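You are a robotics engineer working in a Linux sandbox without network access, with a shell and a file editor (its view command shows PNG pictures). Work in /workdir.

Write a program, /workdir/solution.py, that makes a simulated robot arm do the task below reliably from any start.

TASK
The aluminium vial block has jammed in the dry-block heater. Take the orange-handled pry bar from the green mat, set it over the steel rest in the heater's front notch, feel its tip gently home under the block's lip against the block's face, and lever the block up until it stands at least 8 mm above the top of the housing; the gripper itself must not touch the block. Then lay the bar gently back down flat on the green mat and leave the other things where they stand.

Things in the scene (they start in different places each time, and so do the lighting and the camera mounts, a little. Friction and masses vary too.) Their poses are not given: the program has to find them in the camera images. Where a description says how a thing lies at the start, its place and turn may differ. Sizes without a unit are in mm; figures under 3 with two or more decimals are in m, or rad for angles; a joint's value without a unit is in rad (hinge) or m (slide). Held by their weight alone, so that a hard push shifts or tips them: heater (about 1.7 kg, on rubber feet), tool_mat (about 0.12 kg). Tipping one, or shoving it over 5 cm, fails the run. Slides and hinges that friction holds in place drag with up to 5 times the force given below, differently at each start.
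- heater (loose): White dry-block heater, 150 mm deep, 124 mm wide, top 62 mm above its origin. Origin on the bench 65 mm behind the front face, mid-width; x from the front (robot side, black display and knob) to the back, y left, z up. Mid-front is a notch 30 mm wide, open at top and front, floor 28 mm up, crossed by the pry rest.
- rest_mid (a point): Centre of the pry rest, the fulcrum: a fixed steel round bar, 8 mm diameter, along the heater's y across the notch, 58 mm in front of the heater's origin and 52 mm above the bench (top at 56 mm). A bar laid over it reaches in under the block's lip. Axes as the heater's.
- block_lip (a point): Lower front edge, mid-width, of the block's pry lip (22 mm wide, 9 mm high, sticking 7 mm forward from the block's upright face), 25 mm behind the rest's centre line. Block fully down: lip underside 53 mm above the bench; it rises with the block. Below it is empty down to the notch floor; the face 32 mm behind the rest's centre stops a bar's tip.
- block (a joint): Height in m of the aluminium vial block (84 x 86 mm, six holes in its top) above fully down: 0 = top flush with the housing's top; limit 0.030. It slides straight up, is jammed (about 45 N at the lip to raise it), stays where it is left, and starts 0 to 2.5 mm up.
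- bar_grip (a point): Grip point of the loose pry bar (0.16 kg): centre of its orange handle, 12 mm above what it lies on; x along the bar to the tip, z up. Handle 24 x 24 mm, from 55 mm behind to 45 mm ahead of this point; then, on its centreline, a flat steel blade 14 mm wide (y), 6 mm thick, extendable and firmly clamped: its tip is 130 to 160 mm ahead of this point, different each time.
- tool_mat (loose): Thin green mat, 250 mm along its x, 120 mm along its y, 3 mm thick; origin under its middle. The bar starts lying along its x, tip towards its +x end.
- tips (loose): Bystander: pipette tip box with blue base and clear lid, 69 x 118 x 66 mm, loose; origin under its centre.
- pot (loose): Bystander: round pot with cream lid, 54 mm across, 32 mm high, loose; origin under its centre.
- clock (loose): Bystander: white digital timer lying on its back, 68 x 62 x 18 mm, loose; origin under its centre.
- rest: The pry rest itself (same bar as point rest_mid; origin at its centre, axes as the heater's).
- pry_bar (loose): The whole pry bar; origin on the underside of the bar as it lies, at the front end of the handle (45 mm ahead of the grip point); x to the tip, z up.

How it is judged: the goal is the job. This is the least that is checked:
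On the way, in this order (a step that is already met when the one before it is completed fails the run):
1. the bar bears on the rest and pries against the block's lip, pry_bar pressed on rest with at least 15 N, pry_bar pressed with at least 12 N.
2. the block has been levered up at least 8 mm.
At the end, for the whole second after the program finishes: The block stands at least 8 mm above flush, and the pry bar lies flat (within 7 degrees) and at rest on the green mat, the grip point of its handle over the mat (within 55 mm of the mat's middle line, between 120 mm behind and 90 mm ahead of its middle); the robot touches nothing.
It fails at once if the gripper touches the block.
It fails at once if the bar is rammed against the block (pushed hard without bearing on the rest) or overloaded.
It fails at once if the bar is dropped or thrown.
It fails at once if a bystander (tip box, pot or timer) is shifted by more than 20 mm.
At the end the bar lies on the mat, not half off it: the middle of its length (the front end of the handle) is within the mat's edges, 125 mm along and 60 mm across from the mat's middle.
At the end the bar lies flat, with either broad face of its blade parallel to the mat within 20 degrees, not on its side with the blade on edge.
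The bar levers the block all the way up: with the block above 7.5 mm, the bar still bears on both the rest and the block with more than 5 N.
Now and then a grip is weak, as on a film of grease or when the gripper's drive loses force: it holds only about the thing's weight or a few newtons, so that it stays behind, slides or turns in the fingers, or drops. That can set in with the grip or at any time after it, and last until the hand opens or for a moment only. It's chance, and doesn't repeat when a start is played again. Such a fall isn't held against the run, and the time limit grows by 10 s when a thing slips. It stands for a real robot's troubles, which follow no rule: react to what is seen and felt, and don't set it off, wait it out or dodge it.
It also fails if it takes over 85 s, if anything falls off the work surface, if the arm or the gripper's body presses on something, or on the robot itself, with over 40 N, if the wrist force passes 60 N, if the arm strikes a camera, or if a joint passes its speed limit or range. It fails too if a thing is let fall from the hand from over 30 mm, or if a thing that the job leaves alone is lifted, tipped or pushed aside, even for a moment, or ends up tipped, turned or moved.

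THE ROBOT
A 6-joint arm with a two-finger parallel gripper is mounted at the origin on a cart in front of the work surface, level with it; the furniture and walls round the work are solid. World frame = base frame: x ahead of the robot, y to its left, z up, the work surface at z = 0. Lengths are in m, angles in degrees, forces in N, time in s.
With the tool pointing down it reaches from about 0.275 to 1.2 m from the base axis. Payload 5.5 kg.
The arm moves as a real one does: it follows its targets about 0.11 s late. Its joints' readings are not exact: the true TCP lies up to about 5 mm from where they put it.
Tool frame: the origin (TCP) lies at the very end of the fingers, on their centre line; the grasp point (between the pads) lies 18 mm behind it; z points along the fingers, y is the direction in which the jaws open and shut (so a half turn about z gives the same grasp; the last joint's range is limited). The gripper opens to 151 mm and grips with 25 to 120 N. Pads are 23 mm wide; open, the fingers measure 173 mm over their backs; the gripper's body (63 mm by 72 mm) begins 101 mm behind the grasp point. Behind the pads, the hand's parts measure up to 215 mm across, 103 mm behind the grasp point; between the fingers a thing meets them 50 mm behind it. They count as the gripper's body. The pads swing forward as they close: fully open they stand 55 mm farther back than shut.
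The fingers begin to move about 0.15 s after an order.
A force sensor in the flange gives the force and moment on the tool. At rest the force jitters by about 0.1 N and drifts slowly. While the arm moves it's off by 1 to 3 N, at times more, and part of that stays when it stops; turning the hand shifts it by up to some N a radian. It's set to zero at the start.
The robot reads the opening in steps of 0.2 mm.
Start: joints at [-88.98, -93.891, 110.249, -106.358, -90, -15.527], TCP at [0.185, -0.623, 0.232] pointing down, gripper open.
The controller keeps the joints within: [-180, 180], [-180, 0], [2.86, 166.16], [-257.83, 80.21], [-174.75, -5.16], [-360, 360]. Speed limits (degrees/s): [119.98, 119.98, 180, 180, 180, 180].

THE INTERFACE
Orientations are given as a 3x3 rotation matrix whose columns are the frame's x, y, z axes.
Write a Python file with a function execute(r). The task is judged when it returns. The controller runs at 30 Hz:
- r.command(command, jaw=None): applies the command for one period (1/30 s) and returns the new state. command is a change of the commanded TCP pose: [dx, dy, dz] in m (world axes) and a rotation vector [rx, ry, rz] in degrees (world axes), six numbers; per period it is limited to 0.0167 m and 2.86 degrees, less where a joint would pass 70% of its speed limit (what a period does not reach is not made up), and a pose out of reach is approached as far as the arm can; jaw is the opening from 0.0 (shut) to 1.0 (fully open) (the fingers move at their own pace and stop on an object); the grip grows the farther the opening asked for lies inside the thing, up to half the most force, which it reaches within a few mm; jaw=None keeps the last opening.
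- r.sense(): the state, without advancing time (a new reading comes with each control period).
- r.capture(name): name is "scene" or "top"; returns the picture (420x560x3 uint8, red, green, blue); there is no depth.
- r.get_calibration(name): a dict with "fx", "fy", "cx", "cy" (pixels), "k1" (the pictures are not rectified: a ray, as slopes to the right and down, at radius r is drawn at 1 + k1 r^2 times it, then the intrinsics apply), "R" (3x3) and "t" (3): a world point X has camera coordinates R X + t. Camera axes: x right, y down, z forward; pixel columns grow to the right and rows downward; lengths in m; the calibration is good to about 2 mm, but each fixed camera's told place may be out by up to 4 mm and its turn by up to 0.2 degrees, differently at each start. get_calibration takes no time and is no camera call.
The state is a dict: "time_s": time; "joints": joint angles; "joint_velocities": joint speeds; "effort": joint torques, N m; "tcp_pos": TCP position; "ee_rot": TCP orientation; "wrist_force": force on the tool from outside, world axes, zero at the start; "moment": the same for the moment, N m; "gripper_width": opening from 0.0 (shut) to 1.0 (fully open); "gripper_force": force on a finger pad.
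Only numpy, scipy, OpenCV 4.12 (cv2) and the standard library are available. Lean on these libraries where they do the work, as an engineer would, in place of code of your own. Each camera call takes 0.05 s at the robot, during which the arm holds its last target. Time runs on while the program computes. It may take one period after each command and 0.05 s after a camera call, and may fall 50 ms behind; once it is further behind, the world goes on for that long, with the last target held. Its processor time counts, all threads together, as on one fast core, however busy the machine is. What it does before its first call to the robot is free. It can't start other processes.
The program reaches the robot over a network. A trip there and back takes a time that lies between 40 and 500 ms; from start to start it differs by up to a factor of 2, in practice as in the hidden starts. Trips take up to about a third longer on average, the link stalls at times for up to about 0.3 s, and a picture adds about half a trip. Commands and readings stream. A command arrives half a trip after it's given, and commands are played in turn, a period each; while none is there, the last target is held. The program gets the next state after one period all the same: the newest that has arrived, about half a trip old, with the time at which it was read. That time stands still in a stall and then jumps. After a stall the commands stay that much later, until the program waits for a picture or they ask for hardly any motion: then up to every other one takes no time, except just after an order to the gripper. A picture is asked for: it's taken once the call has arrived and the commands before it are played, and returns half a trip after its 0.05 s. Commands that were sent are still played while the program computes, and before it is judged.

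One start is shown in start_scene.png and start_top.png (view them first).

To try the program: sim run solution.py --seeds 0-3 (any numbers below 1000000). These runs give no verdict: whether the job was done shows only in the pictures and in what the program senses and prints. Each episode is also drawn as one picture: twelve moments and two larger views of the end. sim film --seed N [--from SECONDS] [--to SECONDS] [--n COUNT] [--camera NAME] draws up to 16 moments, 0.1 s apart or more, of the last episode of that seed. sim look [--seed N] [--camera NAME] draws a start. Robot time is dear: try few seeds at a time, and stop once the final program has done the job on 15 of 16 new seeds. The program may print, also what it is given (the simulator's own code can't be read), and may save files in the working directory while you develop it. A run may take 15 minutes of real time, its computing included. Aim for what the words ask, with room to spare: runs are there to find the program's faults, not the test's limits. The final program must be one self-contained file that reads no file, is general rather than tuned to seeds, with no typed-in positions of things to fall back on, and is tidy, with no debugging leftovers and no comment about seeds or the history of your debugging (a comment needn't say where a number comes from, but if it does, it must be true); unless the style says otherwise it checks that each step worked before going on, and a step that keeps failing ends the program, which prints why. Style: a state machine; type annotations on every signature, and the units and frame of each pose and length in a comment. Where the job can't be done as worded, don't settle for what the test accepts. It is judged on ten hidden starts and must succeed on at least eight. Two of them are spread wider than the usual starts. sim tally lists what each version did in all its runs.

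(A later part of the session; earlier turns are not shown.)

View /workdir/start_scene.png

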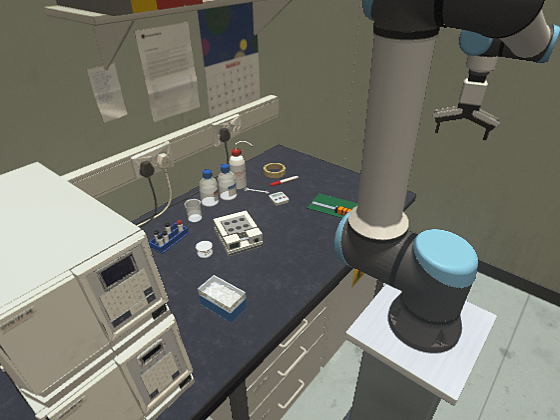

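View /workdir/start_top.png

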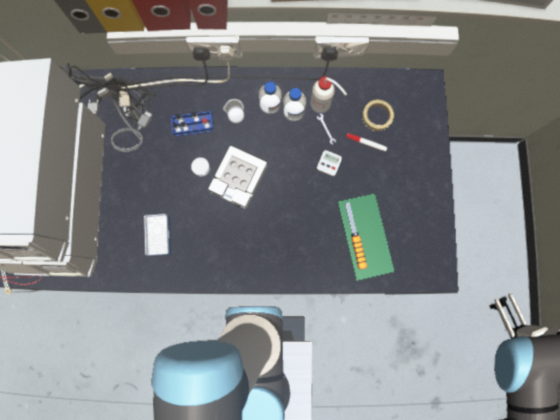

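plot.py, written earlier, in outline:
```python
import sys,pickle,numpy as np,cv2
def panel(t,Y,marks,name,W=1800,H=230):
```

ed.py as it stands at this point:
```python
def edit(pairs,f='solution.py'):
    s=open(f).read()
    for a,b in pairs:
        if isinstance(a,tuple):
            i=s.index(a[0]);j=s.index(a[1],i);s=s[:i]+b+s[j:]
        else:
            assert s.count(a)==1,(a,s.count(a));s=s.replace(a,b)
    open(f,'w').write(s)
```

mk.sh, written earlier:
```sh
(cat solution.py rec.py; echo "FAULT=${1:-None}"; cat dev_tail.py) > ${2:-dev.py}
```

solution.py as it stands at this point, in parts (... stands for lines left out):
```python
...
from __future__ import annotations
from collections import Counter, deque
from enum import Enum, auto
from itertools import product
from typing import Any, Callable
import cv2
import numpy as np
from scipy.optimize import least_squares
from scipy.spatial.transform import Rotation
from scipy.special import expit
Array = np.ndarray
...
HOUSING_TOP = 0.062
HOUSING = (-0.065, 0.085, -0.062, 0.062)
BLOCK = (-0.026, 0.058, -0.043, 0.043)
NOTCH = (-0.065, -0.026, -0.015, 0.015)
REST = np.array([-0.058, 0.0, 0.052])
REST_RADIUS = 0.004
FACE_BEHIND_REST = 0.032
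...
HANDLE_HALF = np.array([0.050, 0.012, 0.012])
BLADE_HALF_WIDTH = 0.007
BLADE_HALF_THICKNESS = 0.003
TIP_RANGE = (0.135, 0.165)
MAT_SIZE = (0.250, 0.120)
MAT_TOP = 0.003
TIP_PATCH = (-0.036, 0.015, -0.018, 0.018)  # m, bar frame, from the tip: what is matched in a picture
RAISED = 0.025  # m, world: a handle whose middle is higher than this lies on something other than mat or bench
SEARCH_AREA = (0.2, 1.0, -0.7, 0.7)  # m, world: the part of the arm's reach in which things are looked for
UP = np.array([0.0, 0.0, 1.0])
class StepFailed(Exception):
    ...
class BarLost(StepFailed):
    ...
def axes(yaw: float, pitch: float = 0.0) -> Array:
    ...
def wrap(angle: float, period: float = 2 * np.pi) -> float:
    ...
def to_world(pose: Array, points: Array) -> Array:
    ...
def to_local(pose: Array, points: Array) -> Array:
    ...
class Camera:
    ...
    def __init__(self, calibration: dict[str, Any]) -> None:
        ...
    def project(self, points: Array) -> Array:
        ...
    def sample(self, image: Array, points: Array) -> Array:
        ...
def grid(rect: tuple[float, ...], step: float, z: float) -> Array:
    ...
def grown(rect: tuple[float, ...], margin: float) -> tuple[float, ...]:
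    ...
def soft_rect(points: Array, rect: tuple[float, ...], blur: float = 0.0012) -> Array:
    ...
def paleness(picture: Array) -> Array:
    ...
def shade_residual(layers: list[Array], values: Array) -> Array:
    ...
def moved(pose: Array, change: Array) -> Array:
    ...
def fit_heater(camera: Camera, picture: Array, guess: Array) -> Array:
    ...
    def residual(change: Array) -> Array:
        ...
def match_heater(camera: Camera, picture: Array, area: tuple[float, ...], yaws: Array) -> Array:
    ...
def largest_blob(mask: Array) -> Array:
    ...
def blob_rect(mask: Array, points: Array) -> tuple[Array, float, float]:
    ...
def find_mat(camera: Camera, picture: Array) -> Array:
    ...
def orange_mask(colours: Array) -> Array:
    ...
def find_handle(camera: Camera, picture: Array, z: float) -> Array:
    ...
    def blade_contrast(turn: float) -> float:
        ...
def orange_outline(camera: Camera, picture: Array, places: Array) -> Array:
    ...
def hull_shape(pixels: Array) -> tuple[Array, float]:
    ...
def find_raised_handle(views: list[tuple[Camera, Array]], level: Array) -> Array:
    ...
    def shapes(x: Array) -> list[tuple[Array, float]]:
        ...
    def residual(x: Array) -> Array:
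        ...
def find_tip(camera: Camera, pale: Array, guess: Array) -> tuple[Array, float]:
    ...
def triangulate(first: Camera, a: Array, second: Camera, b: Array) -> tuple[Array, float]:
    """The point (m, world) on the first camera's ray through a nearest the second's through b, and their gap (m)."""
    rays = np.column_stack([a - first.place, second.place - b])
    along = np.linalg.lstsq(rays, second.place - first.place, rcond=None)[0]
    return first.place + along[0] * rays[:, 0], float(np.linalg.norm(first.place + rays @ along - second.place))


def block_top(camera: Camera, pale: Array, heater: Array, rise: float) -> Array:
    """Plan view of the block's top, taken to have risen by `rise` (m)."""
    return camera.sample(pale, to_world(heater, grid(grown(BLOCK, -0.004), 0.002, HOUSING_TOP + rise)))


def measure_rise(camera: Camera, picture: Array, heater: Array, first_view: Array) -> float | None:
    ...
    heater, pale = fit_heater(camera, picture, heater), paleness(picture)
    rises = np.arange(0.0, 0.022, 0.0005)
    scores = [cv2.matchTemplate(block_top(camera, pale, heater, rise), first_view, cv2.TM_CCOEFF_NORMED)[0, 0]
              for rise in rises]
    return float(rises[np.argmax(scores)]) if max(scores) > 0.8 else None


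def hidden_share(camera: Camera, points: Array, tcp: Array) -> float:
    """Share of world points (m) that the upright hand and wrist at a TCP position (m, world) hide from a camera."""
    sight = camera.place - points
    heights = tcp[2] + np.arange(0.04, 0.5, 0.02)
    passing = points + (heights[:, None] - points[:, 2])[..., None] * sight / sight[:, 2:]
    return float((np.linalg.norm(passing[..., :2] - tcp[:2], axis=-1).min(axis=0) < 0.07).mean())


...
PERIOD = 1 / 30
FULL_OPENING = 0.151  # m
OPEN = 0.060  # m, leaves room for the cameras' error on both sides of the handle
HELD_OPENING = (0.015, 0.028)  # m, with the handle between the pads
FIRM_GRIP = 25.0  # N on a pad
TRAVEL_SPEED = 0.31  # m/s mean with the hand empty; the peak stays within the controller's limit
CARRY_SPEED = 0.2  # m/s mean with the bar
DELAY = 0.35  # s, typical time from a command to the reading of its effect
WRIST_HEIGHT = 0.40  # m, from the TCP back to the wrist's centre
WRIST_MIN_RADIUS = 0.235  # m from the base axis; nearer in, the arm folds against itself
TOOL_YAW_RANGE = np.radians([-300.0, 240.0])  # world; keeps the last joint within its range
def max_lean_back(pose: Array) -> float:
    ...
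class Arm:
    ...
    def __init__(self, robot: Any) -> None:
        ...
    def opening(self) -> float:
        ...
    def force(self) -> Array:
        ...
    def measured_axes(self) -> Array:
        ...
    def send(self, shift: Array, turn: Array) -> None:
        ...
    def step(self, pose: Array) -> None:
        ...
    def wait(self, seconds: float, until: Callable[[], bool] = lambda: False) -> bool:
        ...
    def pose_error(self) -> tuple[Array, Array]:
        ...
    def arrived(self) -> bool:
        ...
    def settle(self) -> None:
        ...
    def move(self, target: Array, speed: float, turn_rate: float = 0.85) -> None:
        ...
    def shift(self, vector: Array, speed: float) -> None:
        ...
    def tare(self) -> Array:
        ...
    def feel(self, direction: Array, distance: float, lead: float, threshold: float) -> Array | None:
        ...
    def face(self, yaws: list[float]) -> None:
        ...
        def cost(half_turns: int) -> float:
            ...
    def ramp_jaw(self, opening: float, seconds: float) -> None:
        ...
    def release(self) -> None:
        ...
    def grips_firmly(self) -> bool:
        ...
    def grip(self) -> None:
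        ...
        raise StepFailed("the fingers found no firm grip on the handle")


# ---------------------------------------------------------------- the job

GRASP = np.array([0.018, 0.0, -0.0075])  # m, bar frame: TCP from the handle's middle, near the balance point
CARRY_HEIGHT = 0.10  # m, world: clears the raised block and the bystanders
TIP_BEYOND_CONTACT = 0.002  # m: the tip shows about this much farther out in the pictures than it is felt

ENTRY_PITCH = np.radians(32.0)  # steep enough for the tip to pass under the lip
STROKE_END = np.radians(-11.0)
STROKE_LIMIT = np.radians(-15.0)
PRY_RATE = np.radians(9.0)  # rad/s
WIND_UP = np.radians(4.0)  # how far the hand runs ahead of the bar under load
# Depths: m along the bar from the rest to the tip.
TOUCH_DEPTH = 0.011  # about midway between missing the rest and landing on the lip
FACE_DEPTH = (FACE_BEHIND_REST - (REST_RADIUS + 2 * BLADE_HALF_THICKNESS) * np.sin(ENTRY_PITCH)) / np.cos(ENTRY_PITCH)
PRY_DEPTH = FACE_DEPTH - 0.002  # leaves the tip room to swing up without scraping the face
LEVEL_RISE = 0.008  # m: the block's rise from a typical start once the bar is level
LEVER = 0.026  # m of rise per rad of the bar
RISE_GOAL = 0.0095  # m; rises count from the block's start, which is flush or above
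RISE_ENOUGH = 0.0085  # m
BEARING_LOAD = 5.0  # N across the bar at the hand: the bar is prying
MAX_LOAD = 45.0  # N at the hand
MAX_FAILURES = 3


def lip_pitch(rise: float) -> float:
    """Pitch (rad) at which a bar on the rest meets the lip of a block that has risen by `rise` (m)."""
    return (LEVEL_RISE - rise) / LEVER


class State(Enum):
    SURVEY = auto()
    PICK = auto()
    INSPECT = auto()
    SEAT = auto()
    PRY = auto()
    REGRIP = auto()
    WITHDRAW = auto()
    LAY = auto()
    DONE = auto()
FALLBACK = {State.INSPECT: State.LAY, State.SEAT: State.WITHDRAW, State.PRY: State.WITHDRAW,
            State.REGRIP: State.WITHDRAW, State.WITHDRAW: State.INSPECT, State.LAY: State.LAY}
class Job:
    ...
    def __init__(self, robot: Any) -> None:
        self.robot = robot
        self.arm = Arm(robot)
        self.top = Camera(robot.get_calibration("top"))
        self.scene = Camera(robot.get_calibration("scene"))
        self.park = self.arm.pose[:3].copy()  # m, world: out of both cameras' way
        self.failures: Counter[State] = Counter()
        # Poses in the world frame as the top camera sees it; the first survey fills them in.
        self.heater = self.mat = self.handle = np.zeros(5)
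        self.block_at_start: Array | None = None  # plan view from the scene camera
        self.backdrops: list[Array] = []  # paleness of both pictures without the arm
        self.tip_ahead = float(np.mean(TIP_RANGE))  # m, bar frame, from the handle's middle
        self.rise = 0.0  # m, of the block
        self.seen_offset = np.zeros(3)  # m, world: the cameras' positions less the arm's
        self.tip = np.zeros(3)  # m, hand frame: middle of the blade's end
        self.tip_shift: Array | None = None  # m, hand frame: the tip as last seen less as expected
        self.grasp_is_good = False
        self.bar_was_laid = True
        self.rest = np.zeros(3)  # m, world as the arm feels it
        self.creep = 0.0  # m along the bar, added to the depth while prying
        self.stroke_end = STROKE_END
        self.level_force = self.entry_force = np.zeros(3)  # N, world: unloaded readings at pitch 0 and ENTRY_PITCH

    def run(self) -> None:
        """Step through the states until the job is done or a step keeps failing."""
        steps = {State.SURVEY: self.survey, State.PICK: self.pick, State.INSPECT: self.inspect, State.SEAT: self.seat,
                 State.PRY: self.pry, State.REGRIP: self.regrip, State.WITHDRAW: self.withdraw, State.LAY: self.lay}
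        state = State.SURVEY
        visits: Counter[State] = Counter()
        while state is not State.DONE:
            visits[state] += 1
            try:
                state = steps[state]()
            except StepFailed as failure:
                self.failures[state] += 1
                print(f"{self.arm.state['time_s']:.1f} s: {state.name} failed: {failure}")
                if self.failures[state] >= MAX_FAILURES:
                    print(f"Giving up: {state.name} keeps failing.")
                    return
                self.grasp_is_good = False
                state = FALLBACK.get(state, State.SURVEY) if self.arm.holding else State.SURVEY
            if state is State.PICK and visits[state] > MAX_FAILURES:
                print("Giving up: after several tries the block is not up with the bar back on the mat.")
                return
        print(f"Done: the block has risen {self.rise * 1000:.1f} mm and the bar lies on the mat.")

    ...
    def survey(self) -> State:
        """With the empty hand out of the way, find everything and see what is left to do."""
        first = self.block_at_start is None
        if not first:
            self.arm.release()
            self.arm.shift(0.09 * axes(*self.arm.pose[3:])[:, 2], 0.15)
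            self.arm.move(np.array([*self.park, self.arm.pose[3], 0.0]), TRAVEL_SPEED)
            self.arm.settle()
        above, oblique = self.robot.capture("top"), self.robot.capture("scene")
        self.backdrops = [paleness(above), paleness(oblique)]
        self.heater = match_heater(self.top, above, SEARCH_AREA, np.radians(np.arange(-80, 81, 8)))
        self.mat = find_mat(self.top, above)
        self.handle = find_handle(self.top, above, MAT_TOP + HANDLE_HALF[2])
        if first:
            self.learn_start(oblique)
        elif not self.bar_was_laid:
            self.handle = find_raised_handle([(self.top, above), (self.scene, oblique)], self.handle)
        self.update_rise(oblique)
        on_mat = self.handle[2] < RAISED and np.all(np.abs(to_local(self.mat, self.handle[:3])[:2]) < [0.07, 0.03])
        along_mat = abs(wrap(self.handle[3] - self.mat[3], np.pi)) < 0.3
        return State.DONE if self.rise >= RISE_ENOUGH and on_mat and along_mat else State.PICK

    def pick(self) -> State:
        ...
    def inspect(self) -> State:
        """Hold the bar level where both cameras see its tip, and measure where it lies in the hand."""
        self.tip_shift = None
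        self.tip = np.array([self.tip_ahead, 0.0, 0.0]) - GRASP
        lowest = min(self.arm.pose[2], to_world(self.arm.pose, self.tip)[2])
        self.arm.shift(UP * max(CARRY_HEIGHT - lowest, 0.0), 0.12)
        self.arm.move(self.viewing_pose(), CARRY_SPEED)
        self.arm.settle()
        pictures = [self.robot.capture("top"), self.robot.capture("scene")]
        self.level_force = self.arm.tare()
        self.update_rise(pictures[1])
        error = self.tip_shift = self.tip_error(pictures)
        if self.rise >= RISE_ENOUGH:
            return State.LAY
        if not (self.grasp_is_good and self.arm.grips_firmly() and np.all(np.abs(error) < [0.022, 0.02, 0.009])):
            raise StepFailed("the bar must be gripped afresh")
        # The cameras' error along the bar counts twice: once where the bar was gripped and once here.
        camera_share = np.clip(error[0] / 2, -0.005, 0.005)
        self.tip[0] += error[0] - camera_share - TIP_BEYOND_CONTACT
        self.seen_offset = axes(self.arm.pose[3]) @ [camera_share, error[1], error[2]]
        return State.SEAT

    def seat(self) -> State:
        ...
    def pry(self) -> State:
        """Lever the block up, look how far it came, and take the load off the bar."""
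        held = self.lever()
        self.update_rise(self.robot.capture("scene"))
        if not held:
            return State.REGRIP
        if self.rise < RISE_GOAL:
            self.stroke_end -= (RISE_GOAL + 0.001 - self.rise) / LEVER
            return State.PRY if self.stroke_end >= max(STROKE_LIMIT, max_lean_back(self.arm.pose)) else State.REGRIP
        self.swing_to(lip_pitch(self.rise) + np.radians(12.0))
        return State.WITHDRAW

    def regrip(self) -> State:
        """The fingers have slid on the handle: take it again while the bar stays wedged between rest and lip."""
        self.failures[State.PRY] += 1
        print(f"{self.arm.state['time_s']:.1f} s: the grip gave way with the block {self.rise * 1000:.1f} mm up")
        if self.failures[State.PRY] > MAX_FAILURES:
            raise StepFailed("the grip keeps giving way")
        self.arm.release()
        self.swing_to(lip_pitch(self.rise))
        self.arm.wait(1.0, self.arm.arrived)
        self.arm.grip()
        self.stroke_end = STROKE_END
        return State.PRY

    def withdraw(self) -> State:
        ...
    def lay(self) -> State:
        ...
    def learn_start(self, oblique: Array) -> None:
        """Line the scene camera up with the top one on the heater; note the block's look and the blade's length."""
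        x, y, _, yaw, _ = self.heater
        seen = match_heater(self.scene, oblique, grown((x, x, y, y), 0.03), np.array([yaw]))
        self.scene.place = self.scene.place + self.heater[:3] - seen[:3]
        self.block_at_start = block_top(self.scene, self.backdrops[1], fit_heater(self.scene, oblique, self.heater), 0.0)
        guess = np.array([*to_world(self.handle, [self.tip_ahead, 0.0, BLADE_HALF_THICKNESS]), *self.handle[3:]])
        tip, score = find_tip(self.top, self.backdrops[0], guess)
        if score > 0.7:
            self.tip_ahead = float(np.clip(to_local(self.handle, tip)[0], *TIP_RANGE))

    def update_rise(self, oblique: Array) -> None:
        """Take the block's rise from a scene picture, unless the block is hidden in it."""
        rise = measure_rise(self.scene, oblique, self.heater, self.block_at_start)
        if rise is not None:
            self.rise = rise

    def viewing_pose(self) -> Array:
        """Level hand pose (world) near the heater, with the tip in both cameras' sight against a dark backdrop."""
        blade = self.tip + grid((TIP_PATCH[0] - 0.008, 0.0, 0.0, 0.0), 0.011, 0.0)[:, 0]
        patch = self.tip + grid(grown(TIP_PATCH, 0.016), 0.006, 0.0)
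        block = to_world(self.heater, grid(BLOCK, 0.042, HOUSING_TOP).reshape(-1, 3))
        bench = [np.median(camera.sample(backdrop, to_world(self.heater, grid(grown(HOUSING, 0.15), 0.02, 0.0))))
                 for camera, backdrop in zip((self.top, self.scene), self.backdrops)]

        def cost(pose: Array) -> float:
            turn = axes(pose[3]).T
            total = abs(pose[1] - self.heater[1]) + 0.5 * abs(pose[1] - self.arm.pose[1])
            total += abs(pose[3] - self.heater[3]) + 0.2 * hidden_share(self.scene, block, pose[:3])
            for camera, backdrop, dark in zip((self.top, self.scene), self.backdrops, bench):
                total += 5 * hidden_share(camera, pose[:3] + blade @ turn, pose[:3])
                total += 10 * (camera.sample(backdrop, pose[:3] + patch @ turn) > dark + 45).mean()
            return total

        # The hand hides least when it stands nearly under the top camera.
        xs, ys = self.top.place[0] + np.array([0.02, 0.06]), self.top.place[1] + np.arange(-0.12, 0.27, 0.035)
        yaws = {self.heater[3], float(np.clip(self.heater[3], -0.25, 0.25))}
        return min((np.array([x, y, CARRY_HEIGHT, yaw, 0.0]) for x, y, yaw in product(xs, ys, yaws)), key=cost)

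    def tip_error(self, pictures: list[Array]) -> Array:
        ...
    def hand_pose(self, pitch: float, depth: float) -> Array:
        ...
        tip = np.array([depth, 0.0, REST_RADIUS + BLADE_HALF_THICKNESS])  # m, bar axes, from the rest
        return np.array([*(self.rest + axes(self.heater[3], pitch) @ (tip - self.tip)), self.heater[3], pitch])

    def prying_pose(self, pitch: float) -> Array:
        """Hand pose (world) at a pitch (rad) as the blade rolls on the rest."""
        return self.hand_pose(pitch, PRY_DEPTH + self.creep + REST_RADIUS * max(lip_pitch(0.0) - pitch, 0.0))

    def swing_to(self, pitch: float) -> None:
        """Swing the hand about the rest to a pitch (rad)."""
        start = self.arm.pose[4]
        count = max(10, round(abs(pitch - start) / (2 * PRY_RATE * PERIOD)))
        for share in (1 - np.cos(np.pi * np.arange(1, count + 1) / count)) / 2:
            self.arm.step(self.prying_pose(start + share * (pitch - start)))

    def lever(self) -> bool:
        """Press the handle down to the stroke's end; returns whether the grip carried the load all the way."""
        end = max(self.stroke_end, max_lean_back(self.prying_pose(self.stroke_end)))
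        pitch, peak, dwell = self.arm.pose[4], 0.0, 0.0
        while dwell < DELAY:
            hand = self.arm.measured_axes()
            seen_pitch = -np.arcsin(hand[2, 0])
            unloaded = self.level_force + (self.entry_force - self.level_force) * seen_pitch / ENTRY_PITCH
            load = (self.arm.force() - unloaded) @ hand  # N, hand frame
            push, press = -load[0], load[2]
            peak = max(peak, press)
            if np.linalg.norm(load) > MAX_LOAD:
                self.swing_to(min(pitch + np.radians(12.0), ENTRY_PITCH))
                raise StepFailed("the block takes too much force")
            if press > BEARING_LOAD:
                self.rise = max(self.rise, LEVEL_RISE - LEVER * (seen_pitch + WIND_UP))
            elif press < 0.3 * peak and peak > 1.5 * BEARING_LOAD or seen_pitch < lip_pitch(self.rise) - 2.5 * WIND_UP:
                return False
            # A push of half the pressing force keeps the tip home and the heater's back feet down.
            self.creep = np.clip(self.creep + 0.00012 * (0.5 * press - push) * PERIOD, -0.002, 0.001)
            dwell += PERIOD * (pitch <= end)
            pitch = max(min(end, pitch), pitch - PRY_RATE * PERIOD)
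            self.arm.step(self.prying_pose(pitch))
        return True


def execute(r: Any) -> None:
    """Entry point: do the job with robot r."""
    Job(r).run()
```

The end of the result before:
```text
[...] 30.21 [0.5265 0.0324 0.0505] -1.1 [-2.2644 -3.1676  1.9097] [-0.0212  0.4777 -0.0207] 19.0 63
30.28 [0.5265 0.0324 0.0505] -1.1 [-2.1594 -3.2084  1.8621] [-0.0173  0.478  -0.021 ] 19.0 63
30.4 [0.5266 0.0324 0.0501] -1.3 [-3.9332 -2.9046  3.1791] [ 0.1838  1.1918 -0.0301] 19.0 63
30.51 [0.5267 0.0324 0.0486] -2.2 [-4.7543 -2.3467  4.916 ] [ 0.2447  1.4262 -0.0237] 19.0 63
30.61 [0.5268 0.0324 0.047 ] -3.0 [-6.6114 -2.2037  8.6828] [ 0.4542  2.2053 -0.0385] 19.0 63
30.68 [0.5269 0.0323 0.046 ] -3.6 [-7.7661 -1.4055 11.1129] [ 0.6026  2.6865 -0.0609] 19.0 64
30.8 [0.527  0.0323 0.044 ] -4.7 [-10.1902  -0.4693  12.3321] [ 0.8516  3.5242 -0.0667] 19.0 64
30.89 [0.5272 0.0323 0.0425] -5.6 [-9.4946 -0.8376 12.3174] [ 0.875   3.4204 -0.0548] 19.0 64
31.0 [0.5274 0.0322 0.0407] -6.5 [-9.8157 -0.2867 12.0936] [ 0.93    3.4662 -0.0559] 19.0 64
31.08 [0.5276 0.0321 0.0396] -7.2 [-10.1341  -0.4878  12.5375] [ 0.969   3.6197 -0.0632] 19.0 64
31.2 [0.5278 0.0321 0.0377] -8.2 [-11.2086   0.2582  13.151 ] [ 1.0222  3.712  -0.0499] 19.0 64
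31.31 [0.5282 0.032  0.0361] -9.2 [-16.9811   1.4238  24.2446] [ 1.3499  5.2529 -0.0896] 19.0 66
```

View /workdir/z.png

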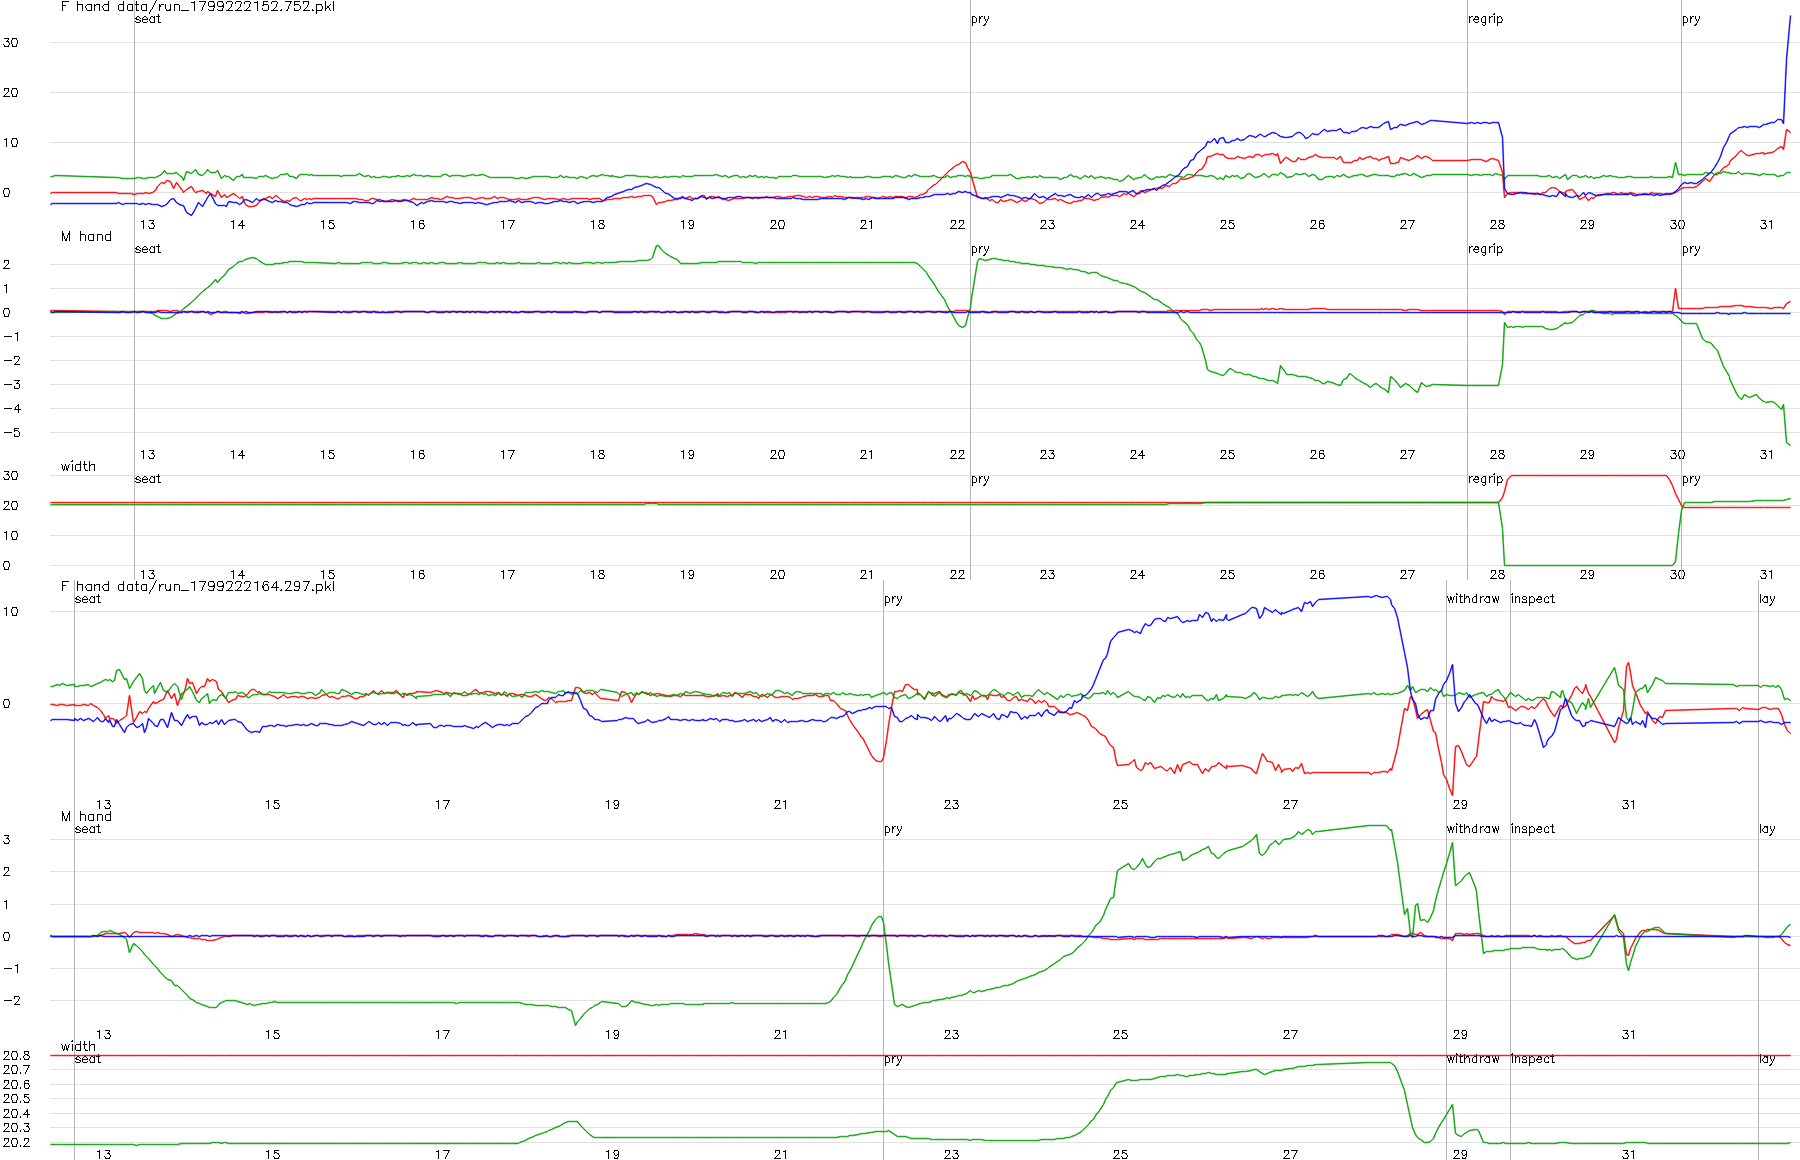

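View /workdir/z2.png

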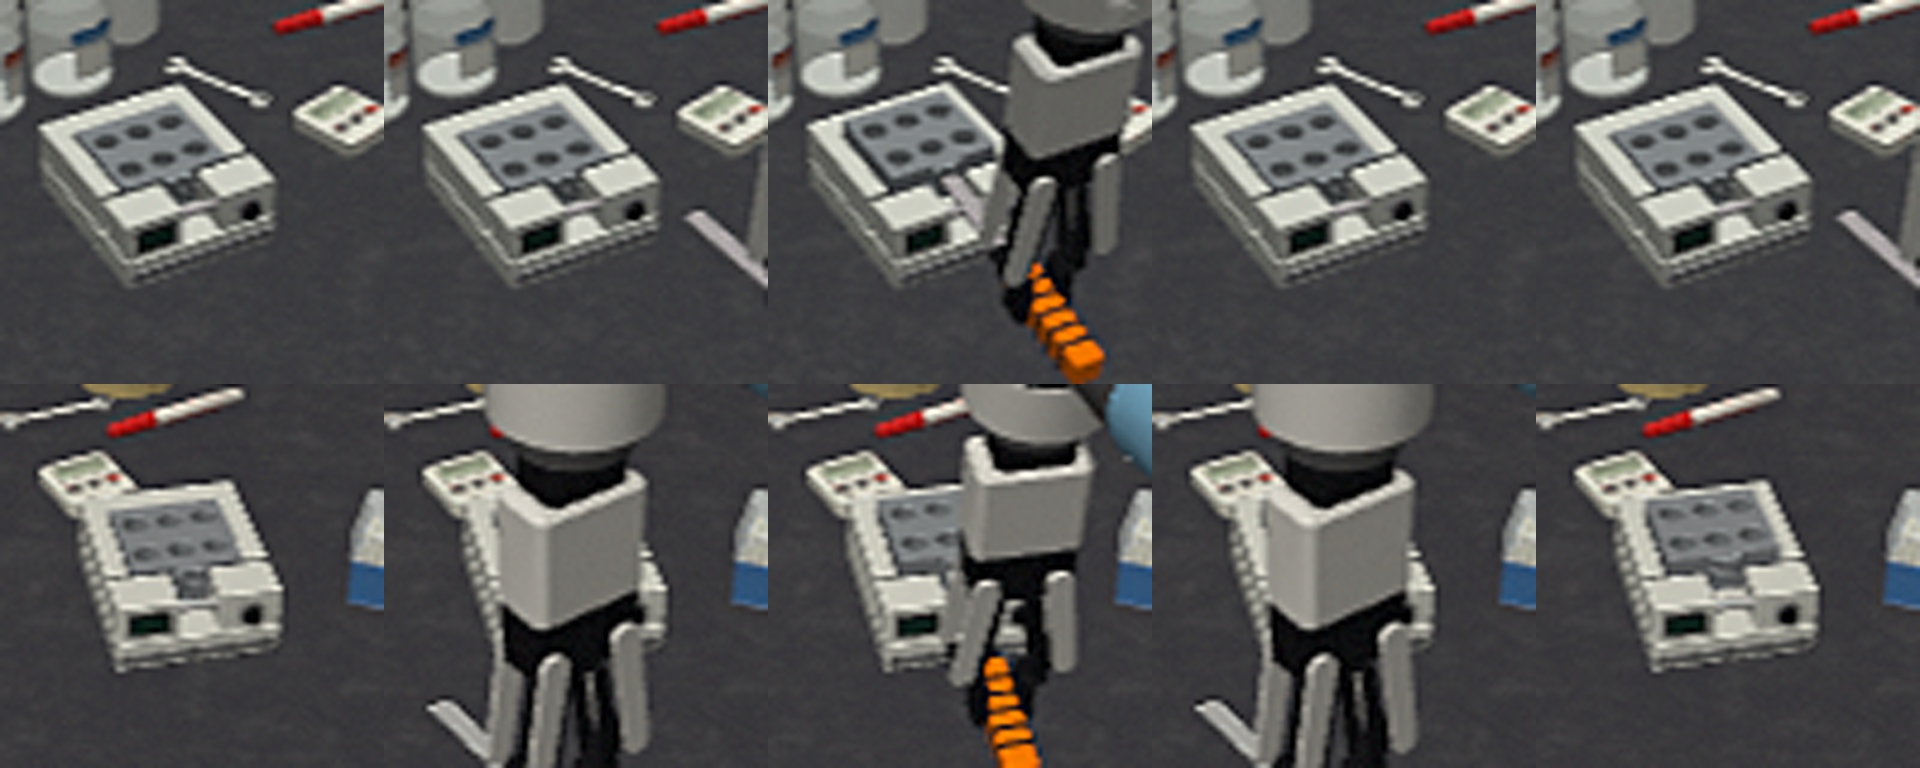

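```bash
cd /workdir; cat > t5.py <<'E'
from solution import *
from plot import load
import glob
np.set_printoptions(precision=2,suppress=True,linewidth=200)
def holes(cam,im,h,cx=0.016):
    g=grid(grown(BLOCK,-0.004),.001,0);T=0
    for x,y in product((cx-.02,cx+.02),(-.0265,0,.0265)): T=T+expit((np.hypot(g[...,0]-x,g[...,1]-y)-.009)/.0012)
    T=T.astype(np.float32);zs=np.arange(-.003,.02,.00025);p=paleness(im)
    sc=[cv2.matchTemplate(cam.sample(p,to_world(h,g+UP*(HOUSING_TOP+z))),T,cv2.TM_CCOEFF_NORMED)[0,0] for z in zs]
    return zs[np.argmax(sc)]*1000,max(sc)
for f in sorted(glob.glob('data/run_*.pkl')):
    d=load(f);C={n:Camera(d['cal'][n]) for n in d['cal']};c=C['scene']
    mk={}
    for i,m in d['marks']: mk.setdefault(m,i)
    if 'pry' not in mk: continue
    h=match_heater(C['top'],d['pics'][0][2],SEARCH_AREA,np.radians(np.arange(-72,73,8)))
    im0=d['pics'][1][2];h0=match_heater(c,im0,grown((h[0],h[0],h[1],h[1]),0.024),[h[3]]);ref=block_top(c,paleness(im0),h0,0)
    print(f,h*1000)
    for n,i,im,st in d['pics']:
        if n=='scene':
            hh=fit_heater(c,im,h0);zs=np.arange(0,.02,.00025)
            sc=[cv2.matchTemplate(block_top(c,paleness(im),h0,z),ref,cv2.TM_CCOEFF_NORMED)[0,0] for z in zs]
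            print('  ',np.r_[st['time_s'],holes(c,im,h0),zs[np.argmax(sc)]*1000,max(sc)],(hh-h0)[[0,1]]*1000)
    i0=mk['pry']+10;R=d['R'][i0:i0+330];F=-np.einsum('ni,ni->n',R[:,:,2],d['F'][i0:i0+330]-d['F'][i0]);s=np.sign(R[0,2,0]);th=np.degrees(np.arcsin(R[:,2,0]*s))
    print('   press at 22..6:',np.array([F[np.argmax(th<a)] for a in range(22,5,-2)]))
E
python3 t5.py
```

```text
data/run_1799221505.308.pkl [584.18  23.98   0.   342.96   0.  ]
   [0.68 3.5  0.97 0.   1.  ] [-0.01  0.04]
   [14.27  3.25  0.97  0.    1.  ] [-0.02  0.03]
   [15.66  3.25  0.97  0.    1.  ] [ 0.03 -0.04]
   [28.99  3.25  0.97  0.    1.  ] [0.02 0.03]
   [38.81 13.    0.98  9.25  0.97] [-0.09  0.22]
   [43.12 13.    0.98  9.25  0.97] [-0.01  0.23]
   press at 22..6: [ 4.34  5.67  7.26  9.19 11.78 17.24 20.14 21.35 22.84]
data/run_1799221505.518.pkl [668.07  50.5    0.   135.88   0.  ]
   [0.5  1.75 0.98 0.   1.  ] [ 0.   -0.03]
   [13.81  1.75  0.98  0.    1.  ] [ 0.   -0.03]
   [15.19  1.75  0.98  0.    1.  ] [ 0.04 -0.08]
   [26.8   1.75  0.98  0.    1.  ] [-0.11 -0.04]
   [36.57 12.25  0.98 10.5   0.96] [ 0.08 -0.17]
   [41.02 12.5   0.98 10.5   0.96] [ 0.15 -0.18]
   press at 22..6: [ 1.87  2.6   4.09  7.16 12.55 13.81 14.54 15.78 16.49]
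data/run_1799221991.409.pkl [676.01  71.29   0.   698.06   0.  ]
   [1.01 1.75 0.98 0.   1.  ] [ 0.02 -0.01]
   [15.72  1.75  0.98  0.    1.  ] [ 0.02 -0.01]
   [30.25 13.    0.98 11.5   0.97] [-0.21 -0.01]
   [35.18 12.75  0.98 11.    0.97] [0.02 0.32]
   [50.05 12.75  0.98 11.    0.97] [0.02 0.31]
   press at 22..6: [ 0.9   0.    1.39  2.28  6.17 10.36 11.22 11.45 12.38]
data/run_1799222152.752.pkl [ 677.54  -17.55    0.   -318.97    0.  ]
   [0.5  2.5  0.98 0.   1.  ] [ 0.04 -0.02]
   [12.71  2.5   0.97  0.    1.  ] [ 0.04 -0.02]
   [27.68 13.    0.97 10.25  0.96] [ 2.72 -0.38]
   press at 22..6: [ 1.08  1.26  1.04  1.8   4.6   9.13 11.32 12.19 12.58]
data/run_1799222164.297.pkl [ 587.28 -117.02    0.   -658.61    0.  ]
   [0.68 2.75 0.89 0.   1.  ] [ 0.05 -0.03]
   [12.44 -3.    0.11 19.75  0.15] [-17.83  -2.96]
   [27.83 13.25  0.53 10.    0.5 ] [-5.9   5.92]
   [32.28 -3.    0.11 19.75  0.15] [-17.93  -2.99]
   [42.75 12.75  0.91  9.75  0.93] [ 0.48 -0.64]
   press at 22..6: [ 0.12  0.19  0.84  0.8   2.26  5.51  9.93  9.48 10.79]
data/run_1799222174.274.pkl [ 662.62  -64.23    0.   -159.8     0.  ]
   [0.79 1.5  0.97 0.   1.  ] [-0.03  0.  ]
   [14.03  1.5   0.97  0.    1.  ] [0.17 0.27]
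   [30.02 12.75  0.97 11.25  0.95] [ 1.26 -0.63]
   [34.93 12.75  0.98 11.    0.96] [0.64 0.04]
   [47.53 12.75  0.98 11.    0.96] [ 0.27 -0.22]
   press at 22..6: [-1.02 -1.12 -1.11  0.83  4.58  7.69  7.48  8.13  8.37]
```

```bash
cd /workdir; python3 - <<'E'
from ed import edit
edit([
("NOTCH = (","HOLES = np.array(list(product((-0.004, 0.036), (-0.0265, 0.0, 0.0265))))  # middles, in the block's top\nHOLE_RADIUS = 0.009\nNOTCH = ("),
(('def block_top','def hidden_share'),'''def measure_height(camera: Camera, picture: Array, heater: Array) -> float | None:
    """Height (m) of the block above flush, from where its holes show in an oblique view; None if it is hidden."""
    points, pale = grid(grown(BLOCK, -0.004), 0.002, HOUSING_TOP), paleness(picture)
    to_hole = np.linalg.norm(points[:, :, None, :2] - HOLES, axis=-1).min(axis=-1)
    template = expit((to_hole - HOLE_RADIUS) / 0.0012).astype(np.float32)
    heights = np.arange(0.0, 0.022, 0.0005)
    scores = [cv2.matchTemplate(camera.sample(pale, to_world(heater, points + height * UP)), template,
                                cv2.TM_CCOEFF_NORMED)[0, 0] for height in heights]
    reads_high = 0.0012  # m
    return float(heights[np.argmax(scores)]) - reads_high if max(scores) > 0.75 else None


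'''),
(("TIP_BEYOND_CONTACT = ","\nENTRY_PITCH"),""),
(" - camera_share - TIP_BEYOND_CONTACT"," - camera_share"),
(("STROKE_END = ","# Depths"),'''STROKE_END = np.radians(-10.5)
STROKE_LIMIT = np.radians(-12.0)  # the longest bar's handle meets the bench at about -15 degrees
PRY_RATE = np.radians(9.0)  # rad/s
SLOW_FROM, SLOW_RATE = np.radians(-5.0), np.radians(3.0)  # rad, rad/s: once the handle nears the bench
WIND_UP = np.radians(5.0)  # how far the hand runs ahead of the block under load
'''),
(("LEVEL_RISE = ","BEARING_LOAD"),'''LEVEL_HEIGHT = 0.009  # m: the block's height above flush when the bar is level
LEVER = 0.026  # m of height per rad of the bar
HEIGHT_GOAL = 0.010  # m above flush: levering goes on at least to here
HEIGHT_ENOUGH = 0.009  # m above flush: the 8 mm asked for, plus the measurement's error
'''),
(("def lip_pitch","class State"),'''def lip_pitch(height: float) -> float:
    """Pitch (rad) at which a bar on the rest meets the lip of the block at a height (m) above flush."""
    return (LEVEL_HEIGHT - height) / LEVER


'''),
("        self.block_at_start: Array | None = None  # plan view from the scene camera\n",""),
("self.rise = 0.0  # m, of the block","self.height = 0.0  # m, of the block above flush"),
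("        self.stroke_end = STROKE_END\n        self.level_force","        self.stroke_end = STROKE_END  # rad\n        self.heaviest = 2 * BEARING_LOAD  # N: the most that levering has taken at the hand so far\n        self.level_force"),
("first = self.block_at_start is None","first = not self.backdrops"),
("the block has risen {self.rise * 1000:.1f} mm and","the block stands {self.height * 1000:.1f} mm above flush and"),
(("        self.block_at_start = block_top","        guess = np.array([*to_world(self.handle"),""),
("; note the block's look and the blade's length",", and measure the blade"),
(("    def update_rise","    def viewing_pose"),'''    def update_height(self, oblique: Array) -> None:
        """Take the block's height from a scene picture, unless the block is hidden in it."""
        height = measure_height(self.scene, oblique, self.heater)
        if height is not None:
            self.height = height

'''),
(("        held = self.lever()","    def regrip"),'''        held = self.height >= HEIGHT_GOAL or self.lever()
        self.update_height(self.robot.capture("scene"))
        if held and self.height < HEIGHT_GOAL and self.stroke_end > STROKE_LIMIT:
            self.stroke_end = STROKE_LIMIT
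            return State.PRY
        if not held or self.height < HEIGHT_ENOUGH:
            return State.REGRIP
        self.swing_to(lip_pitch(self.height) + np.radians(10.0), retreat=0.002)
        return State.WITHDRAW

'''),
(("    def swing_to","def execute"),'''    def swing_to(self, pitch: float, retreat: float = 0.0) -> None:
        """Swing the hand about the rest to a pitch (rad), drawing back by `retreat` (m) on the way."""
        start, creep = self.arm.pose[4], self.creep
        count = max(10, round(abs(pitch - start) / (2 * PRY_RATE * PERIOD)))
        for share in (1 - np.cos(np.pi * np.arange(1, count + 1) / count)) / 2:
            self.creep = creep - share * retreat
            self.arm.step(self.prying_pose(start + share * (pitch - start)))

    def lever(self) -> bool:
        """Press the handle down to the stroke's end; returns whether the grip carried the load all the way."""
        pitch, peak, dwell = self.arm.pose[4], 0.0, 0.0
        end = min(pitch, max(self.stroke_end, max_lean_back(self.prying_pose(self.stroke_end))))
        while dwell < DELAY:
            hand = self.arm.measured_axes()
            seen_pitch = -np.arcsin(hand[2, 0])
            unloaded = self.level_force + (self.entry_force - self.level_force) * seen_pitch / ENTRY_PITCH
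            load = (self.arm.force() - unloaded) @ hand  # N, hand frame
            push, press = -load[0], load[2]
            peak = max(peak, press)
            if np.linalg.norm(load) > MAX_LOAD:
                self.swing_to(min(pitch + np.radians(12.0), ENTRY_PITCH))
                raise StepFailed("the block takes too much force")
            if seen_pitch > SLOW_FROM:
                self.heaviest = max(self.heaviest, press)
            elif press > self.heaviest + 8.0:  # the handle has come down on something
                self.swing_to(seen_pitch + np.radians(1.0))
                self.stroke_end = STROKE_LIMIT
                return True
            if press > BEARING_LOAD:
                self.height = max(self.height, LEVEL_HEIGHT - LEVER * (seen_pitch + WIND_UP))
            load_gone = peak > 1.5 * BEARING_LOAD and press < 0.3 * peak
            load_overdue = press < BEARING_LOAD and seen_pitch < lip_pitch(self.height) - 2 * WIND_UP
            if load_gone or load_overdue:
                return False
            # A push of half the pressing force keeps the tip home and the heater's back feet down.
            self.creep = np.clip(self.creep + 0.00012 * (0.5 * press - push) * PERIOD, -0.002, 0.001)
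            dwell += PERIOD * (pitch <= end)
            pitch = max(end, pitch - (PRY_RATE if pitch > SLOW_FROM else SLOW_RATE) * PERIOD)
            self.arm.step(self.prying_pose(pitch))
        return bool(press > BEARING_LOAD)


'''),
])
s=open('solution.py').read()
s=s.replace('self.rise','self.height').replace('update_rise','update_height').replace('RISE_ENOUGH','HEIGHT_ENOUGH')
open('solution.py','w').write(s)
s=open('dev_tail.py').read()
s=s.replace('self.rise','self.height').replace('update_rise','update_height').replace("'   rise'","'   height'")
open('dev_tail.py','w').write(s)
E
grep -n -i "rise" solution.py; sh mk.sh; sim run dev.py --seeds 3-3;  sim run dev.py --seeds 6-8
```

```text
seed 3: ran (46.33 s, 0.56 s of it while the program computed)
  peaks (forces smoothed over 0.04 s; joint_speed as a share of its limit): {'wrist_N': 19.3, 'joint_speed': 0.52}
  printed:
    0.0 survey
       height 0.0013000000000000002
        [ 0.6775 -0.0175  0.     -0.319   0.    ] [0.5041 0.3444 0.003  0.1974 0.    ] [0.4911 0.3614 0.015  3.1315 0.    ]
    0.8 pick
    7.3 inspect
       height 0.0013000000000000002
       tip err [-7.3072  0.1376 -1.9446] at [ 0.3838  0.0407  0.1    -0.25    0.    ] L 0.15750000000000006
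    12.7 seat
       rest err [ 0.9955 -0.     -1.7253]
    22.7 pry
       lever True 0.01148906252650116 creep 0.0004979114014277555
       height 0.011800000000000001
    30.1 withdraw
    30.9 inspect
       height 0.011800000000000001
       tip err [-7.3072  0.1376 -1.9446] at [ 0.3838  0.0407  0.1    -0.25    0.    ] L 0.15750000000000006
    33.0 lay
    39.1 survey
       height 0.0123
        [ 0.6774 -0.0176  0.     -0.3194  0.    ] [0.5039 0.3444 0.003  0.1974 0.    ] [0.453  0.3332 0.015  0.19   0.    ]
    Done: the block stands 12.3 mm above flush and the bar lies on the mat.
    /workdir/data/run_1799222331.890.pkl
seed 3 drawn, picture: /workdir/pics/film_14_3.png
1 run
seed 6: ran (43.36 s, 0.61 s of it while the program computed)
  peaks (forces smoothed over 0.04 s; joint_speed as a share of its limit): {'wrist_N': 18.86, 'joint_speed': 0.51}
  printed:
    0.0 survey
       height 0.0008000000000000001
        [0.5476 0.0681 0.     0.3542 0.    ] [ 0.4671 -0.3339  0.003  -0.0997  0.    ] [ 0.4511 -0.3531  0.015   2.728   0.    ]
    0.9 pick
    5.2 inspect
       height 0.0008000000000000001
       tip err [ 3.0518  4.4472 -0.5987] at [ 0.3668 -0.1812  0.1     0.3542  0.    ] L 0.15075000000000002
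    10.2 seat
       rest err [ 2.3419 -0.      1.4285]
    21.9 pry
       lever True 0.011371166183163445 creep -0.00014713841287730784
       height 0.0123
    29.4 withdraw
    30.1 inspect
       height 0.0123
       tip err [ 2.2978  4.451  -0.5562] at [ 0.3668 -0.1812  0.1     0.3542  0.    ] L 0.15075000000000002
    32.9 lay
    38.3 survey
       height 0.0123
        [0.5473 0.068  0.     0.3536 0.    ] [ 0.4673 -0.3341  0.003  -0.0997  0.    ] [ 0.4229 -0.3316  0.015  -0.084   0.    ]
    Done: the block stands 12.3 mm above flush and the bar lies on the mat.
    /workdir/data/run_1799222384.568.pkl
seed 7: ran (46.15 s, 0.56 s of it while the program computed)
  peaks (forces smoothed over 0.04 s; joint_speed as a share of its limit): {'wrist_N': 16.83, 'joint_speed': 0.5}
  printed:
    0.0 survey
       height 0.0013000000000000002
        [ 0.688   0.0838  0.     -0.3554  0.    ] [0.5703 0.3315 0.003  0.1932 0.    ] [0.5969 0.3323 0.015  3.7851 0.    ]
    0.9 pick
    7.4 inspect
       height 0.0013000000000000002
       tip err [-9.5643  1.7111 -2.1108] at [ 0.3851  0.0941  0.1    -0.25    0.    ] L 0.15150000000000005
    12.3 seat
       rest err [ 0.9676 -0.     -1.676 ]
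    22.2 pry
       lever True 0.01147331530170509 creep 0.0007021444165787069
       height 0.011800000000000001
    29.6 withdraw
    30.4 inspect
       height 0.011800000000000001
       tip err [-8.7789  1.7497 -2.4972] at [ 0.3851  0.0941  0.1    -0.25    0.    ] L 0.15150000000000005
    32.7 lay
    38.9 survey
       height 0.0123
        [ 0.6879  0.0838  0.     -0.3555  0.    ] [0.5709 0.3314 0.003  0.1974 0.    ] [0.5211 0.3218 0.015  0.1974 0.    ]
    Done: the block stands 12.3 mm above flush and the bar lies on the mat.
    /workdir/data/run_1799222387.303.pkl
seed 8: ran (50.81 s, 0.58 s of it while the program computed)
  peaks (forces smoothed over 0.04 s; joint_speed as a share of its limit): {'wrist_N': 40.78, 'joint_speed': 0.54}
  printed:
    0.0 survey
       height 0.0008000000000000001
        [0.5344 0.1524 0.     0.5288 0.    ] [ 0.4833 -0.2505  0.003  -0.0743  0.    ] [ 0.538  -0.2538  0.015   3.433   0.    ]
    0.8 pick
    5.4 inspect
       height 0.0008000000000000001
       tip err [-2.1889  2.3864 -9.8941] at [ 0.3584 -0.1201  0.1     0.5288  0.    ] L 0.153
    10.7 s: INSPECT failed: the bar must be gripped afresh
    10.7 lay
    15.8 pick
    17.3 inspect
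       height 0.0008000000000000001
       tip err [ 2.2995  2.214  -0.575 ] at [ 0.3584 -0.1201  0.1     0.5288  0.    ] L 0.153
    20.1 seat
       rest err [2.3693 0.     1.3183]
    30.4 pry
       lever True 0.01146792875741936 creep 3.6260831514517575e-05
       height 0.0123
    37.8 withdraw
    38.5 inspect
       height 0.0123
       tip err [ 2.296   2.2165 -0.5353] at [ 0.3584 -0.1201  0.1     0.5288  0.    ] L 0.153
    40.9 lay
    45.8 survey
       height 0.0123
        [0.5343 0.1523 0.     0.5288 0.    ] [ 0.4833 -0.2507  0.003  -0.0756  0.    ] [ 0.4392 -0.2486  0.015  -0.0711  0.    ]
    Done: the block stands 12.3 mm above flush and the bar lies on the mat.
    /workdir/data/run_1799222396.633.pkl
seed 6 drawn, picture: /workdir/pics/film_17_6.png
seed 7 drawn, picture: /workdir/pics/film_17_7.png
seed 8 drawn, picture: /workdir/pics/film_17_8.png
3 run
```

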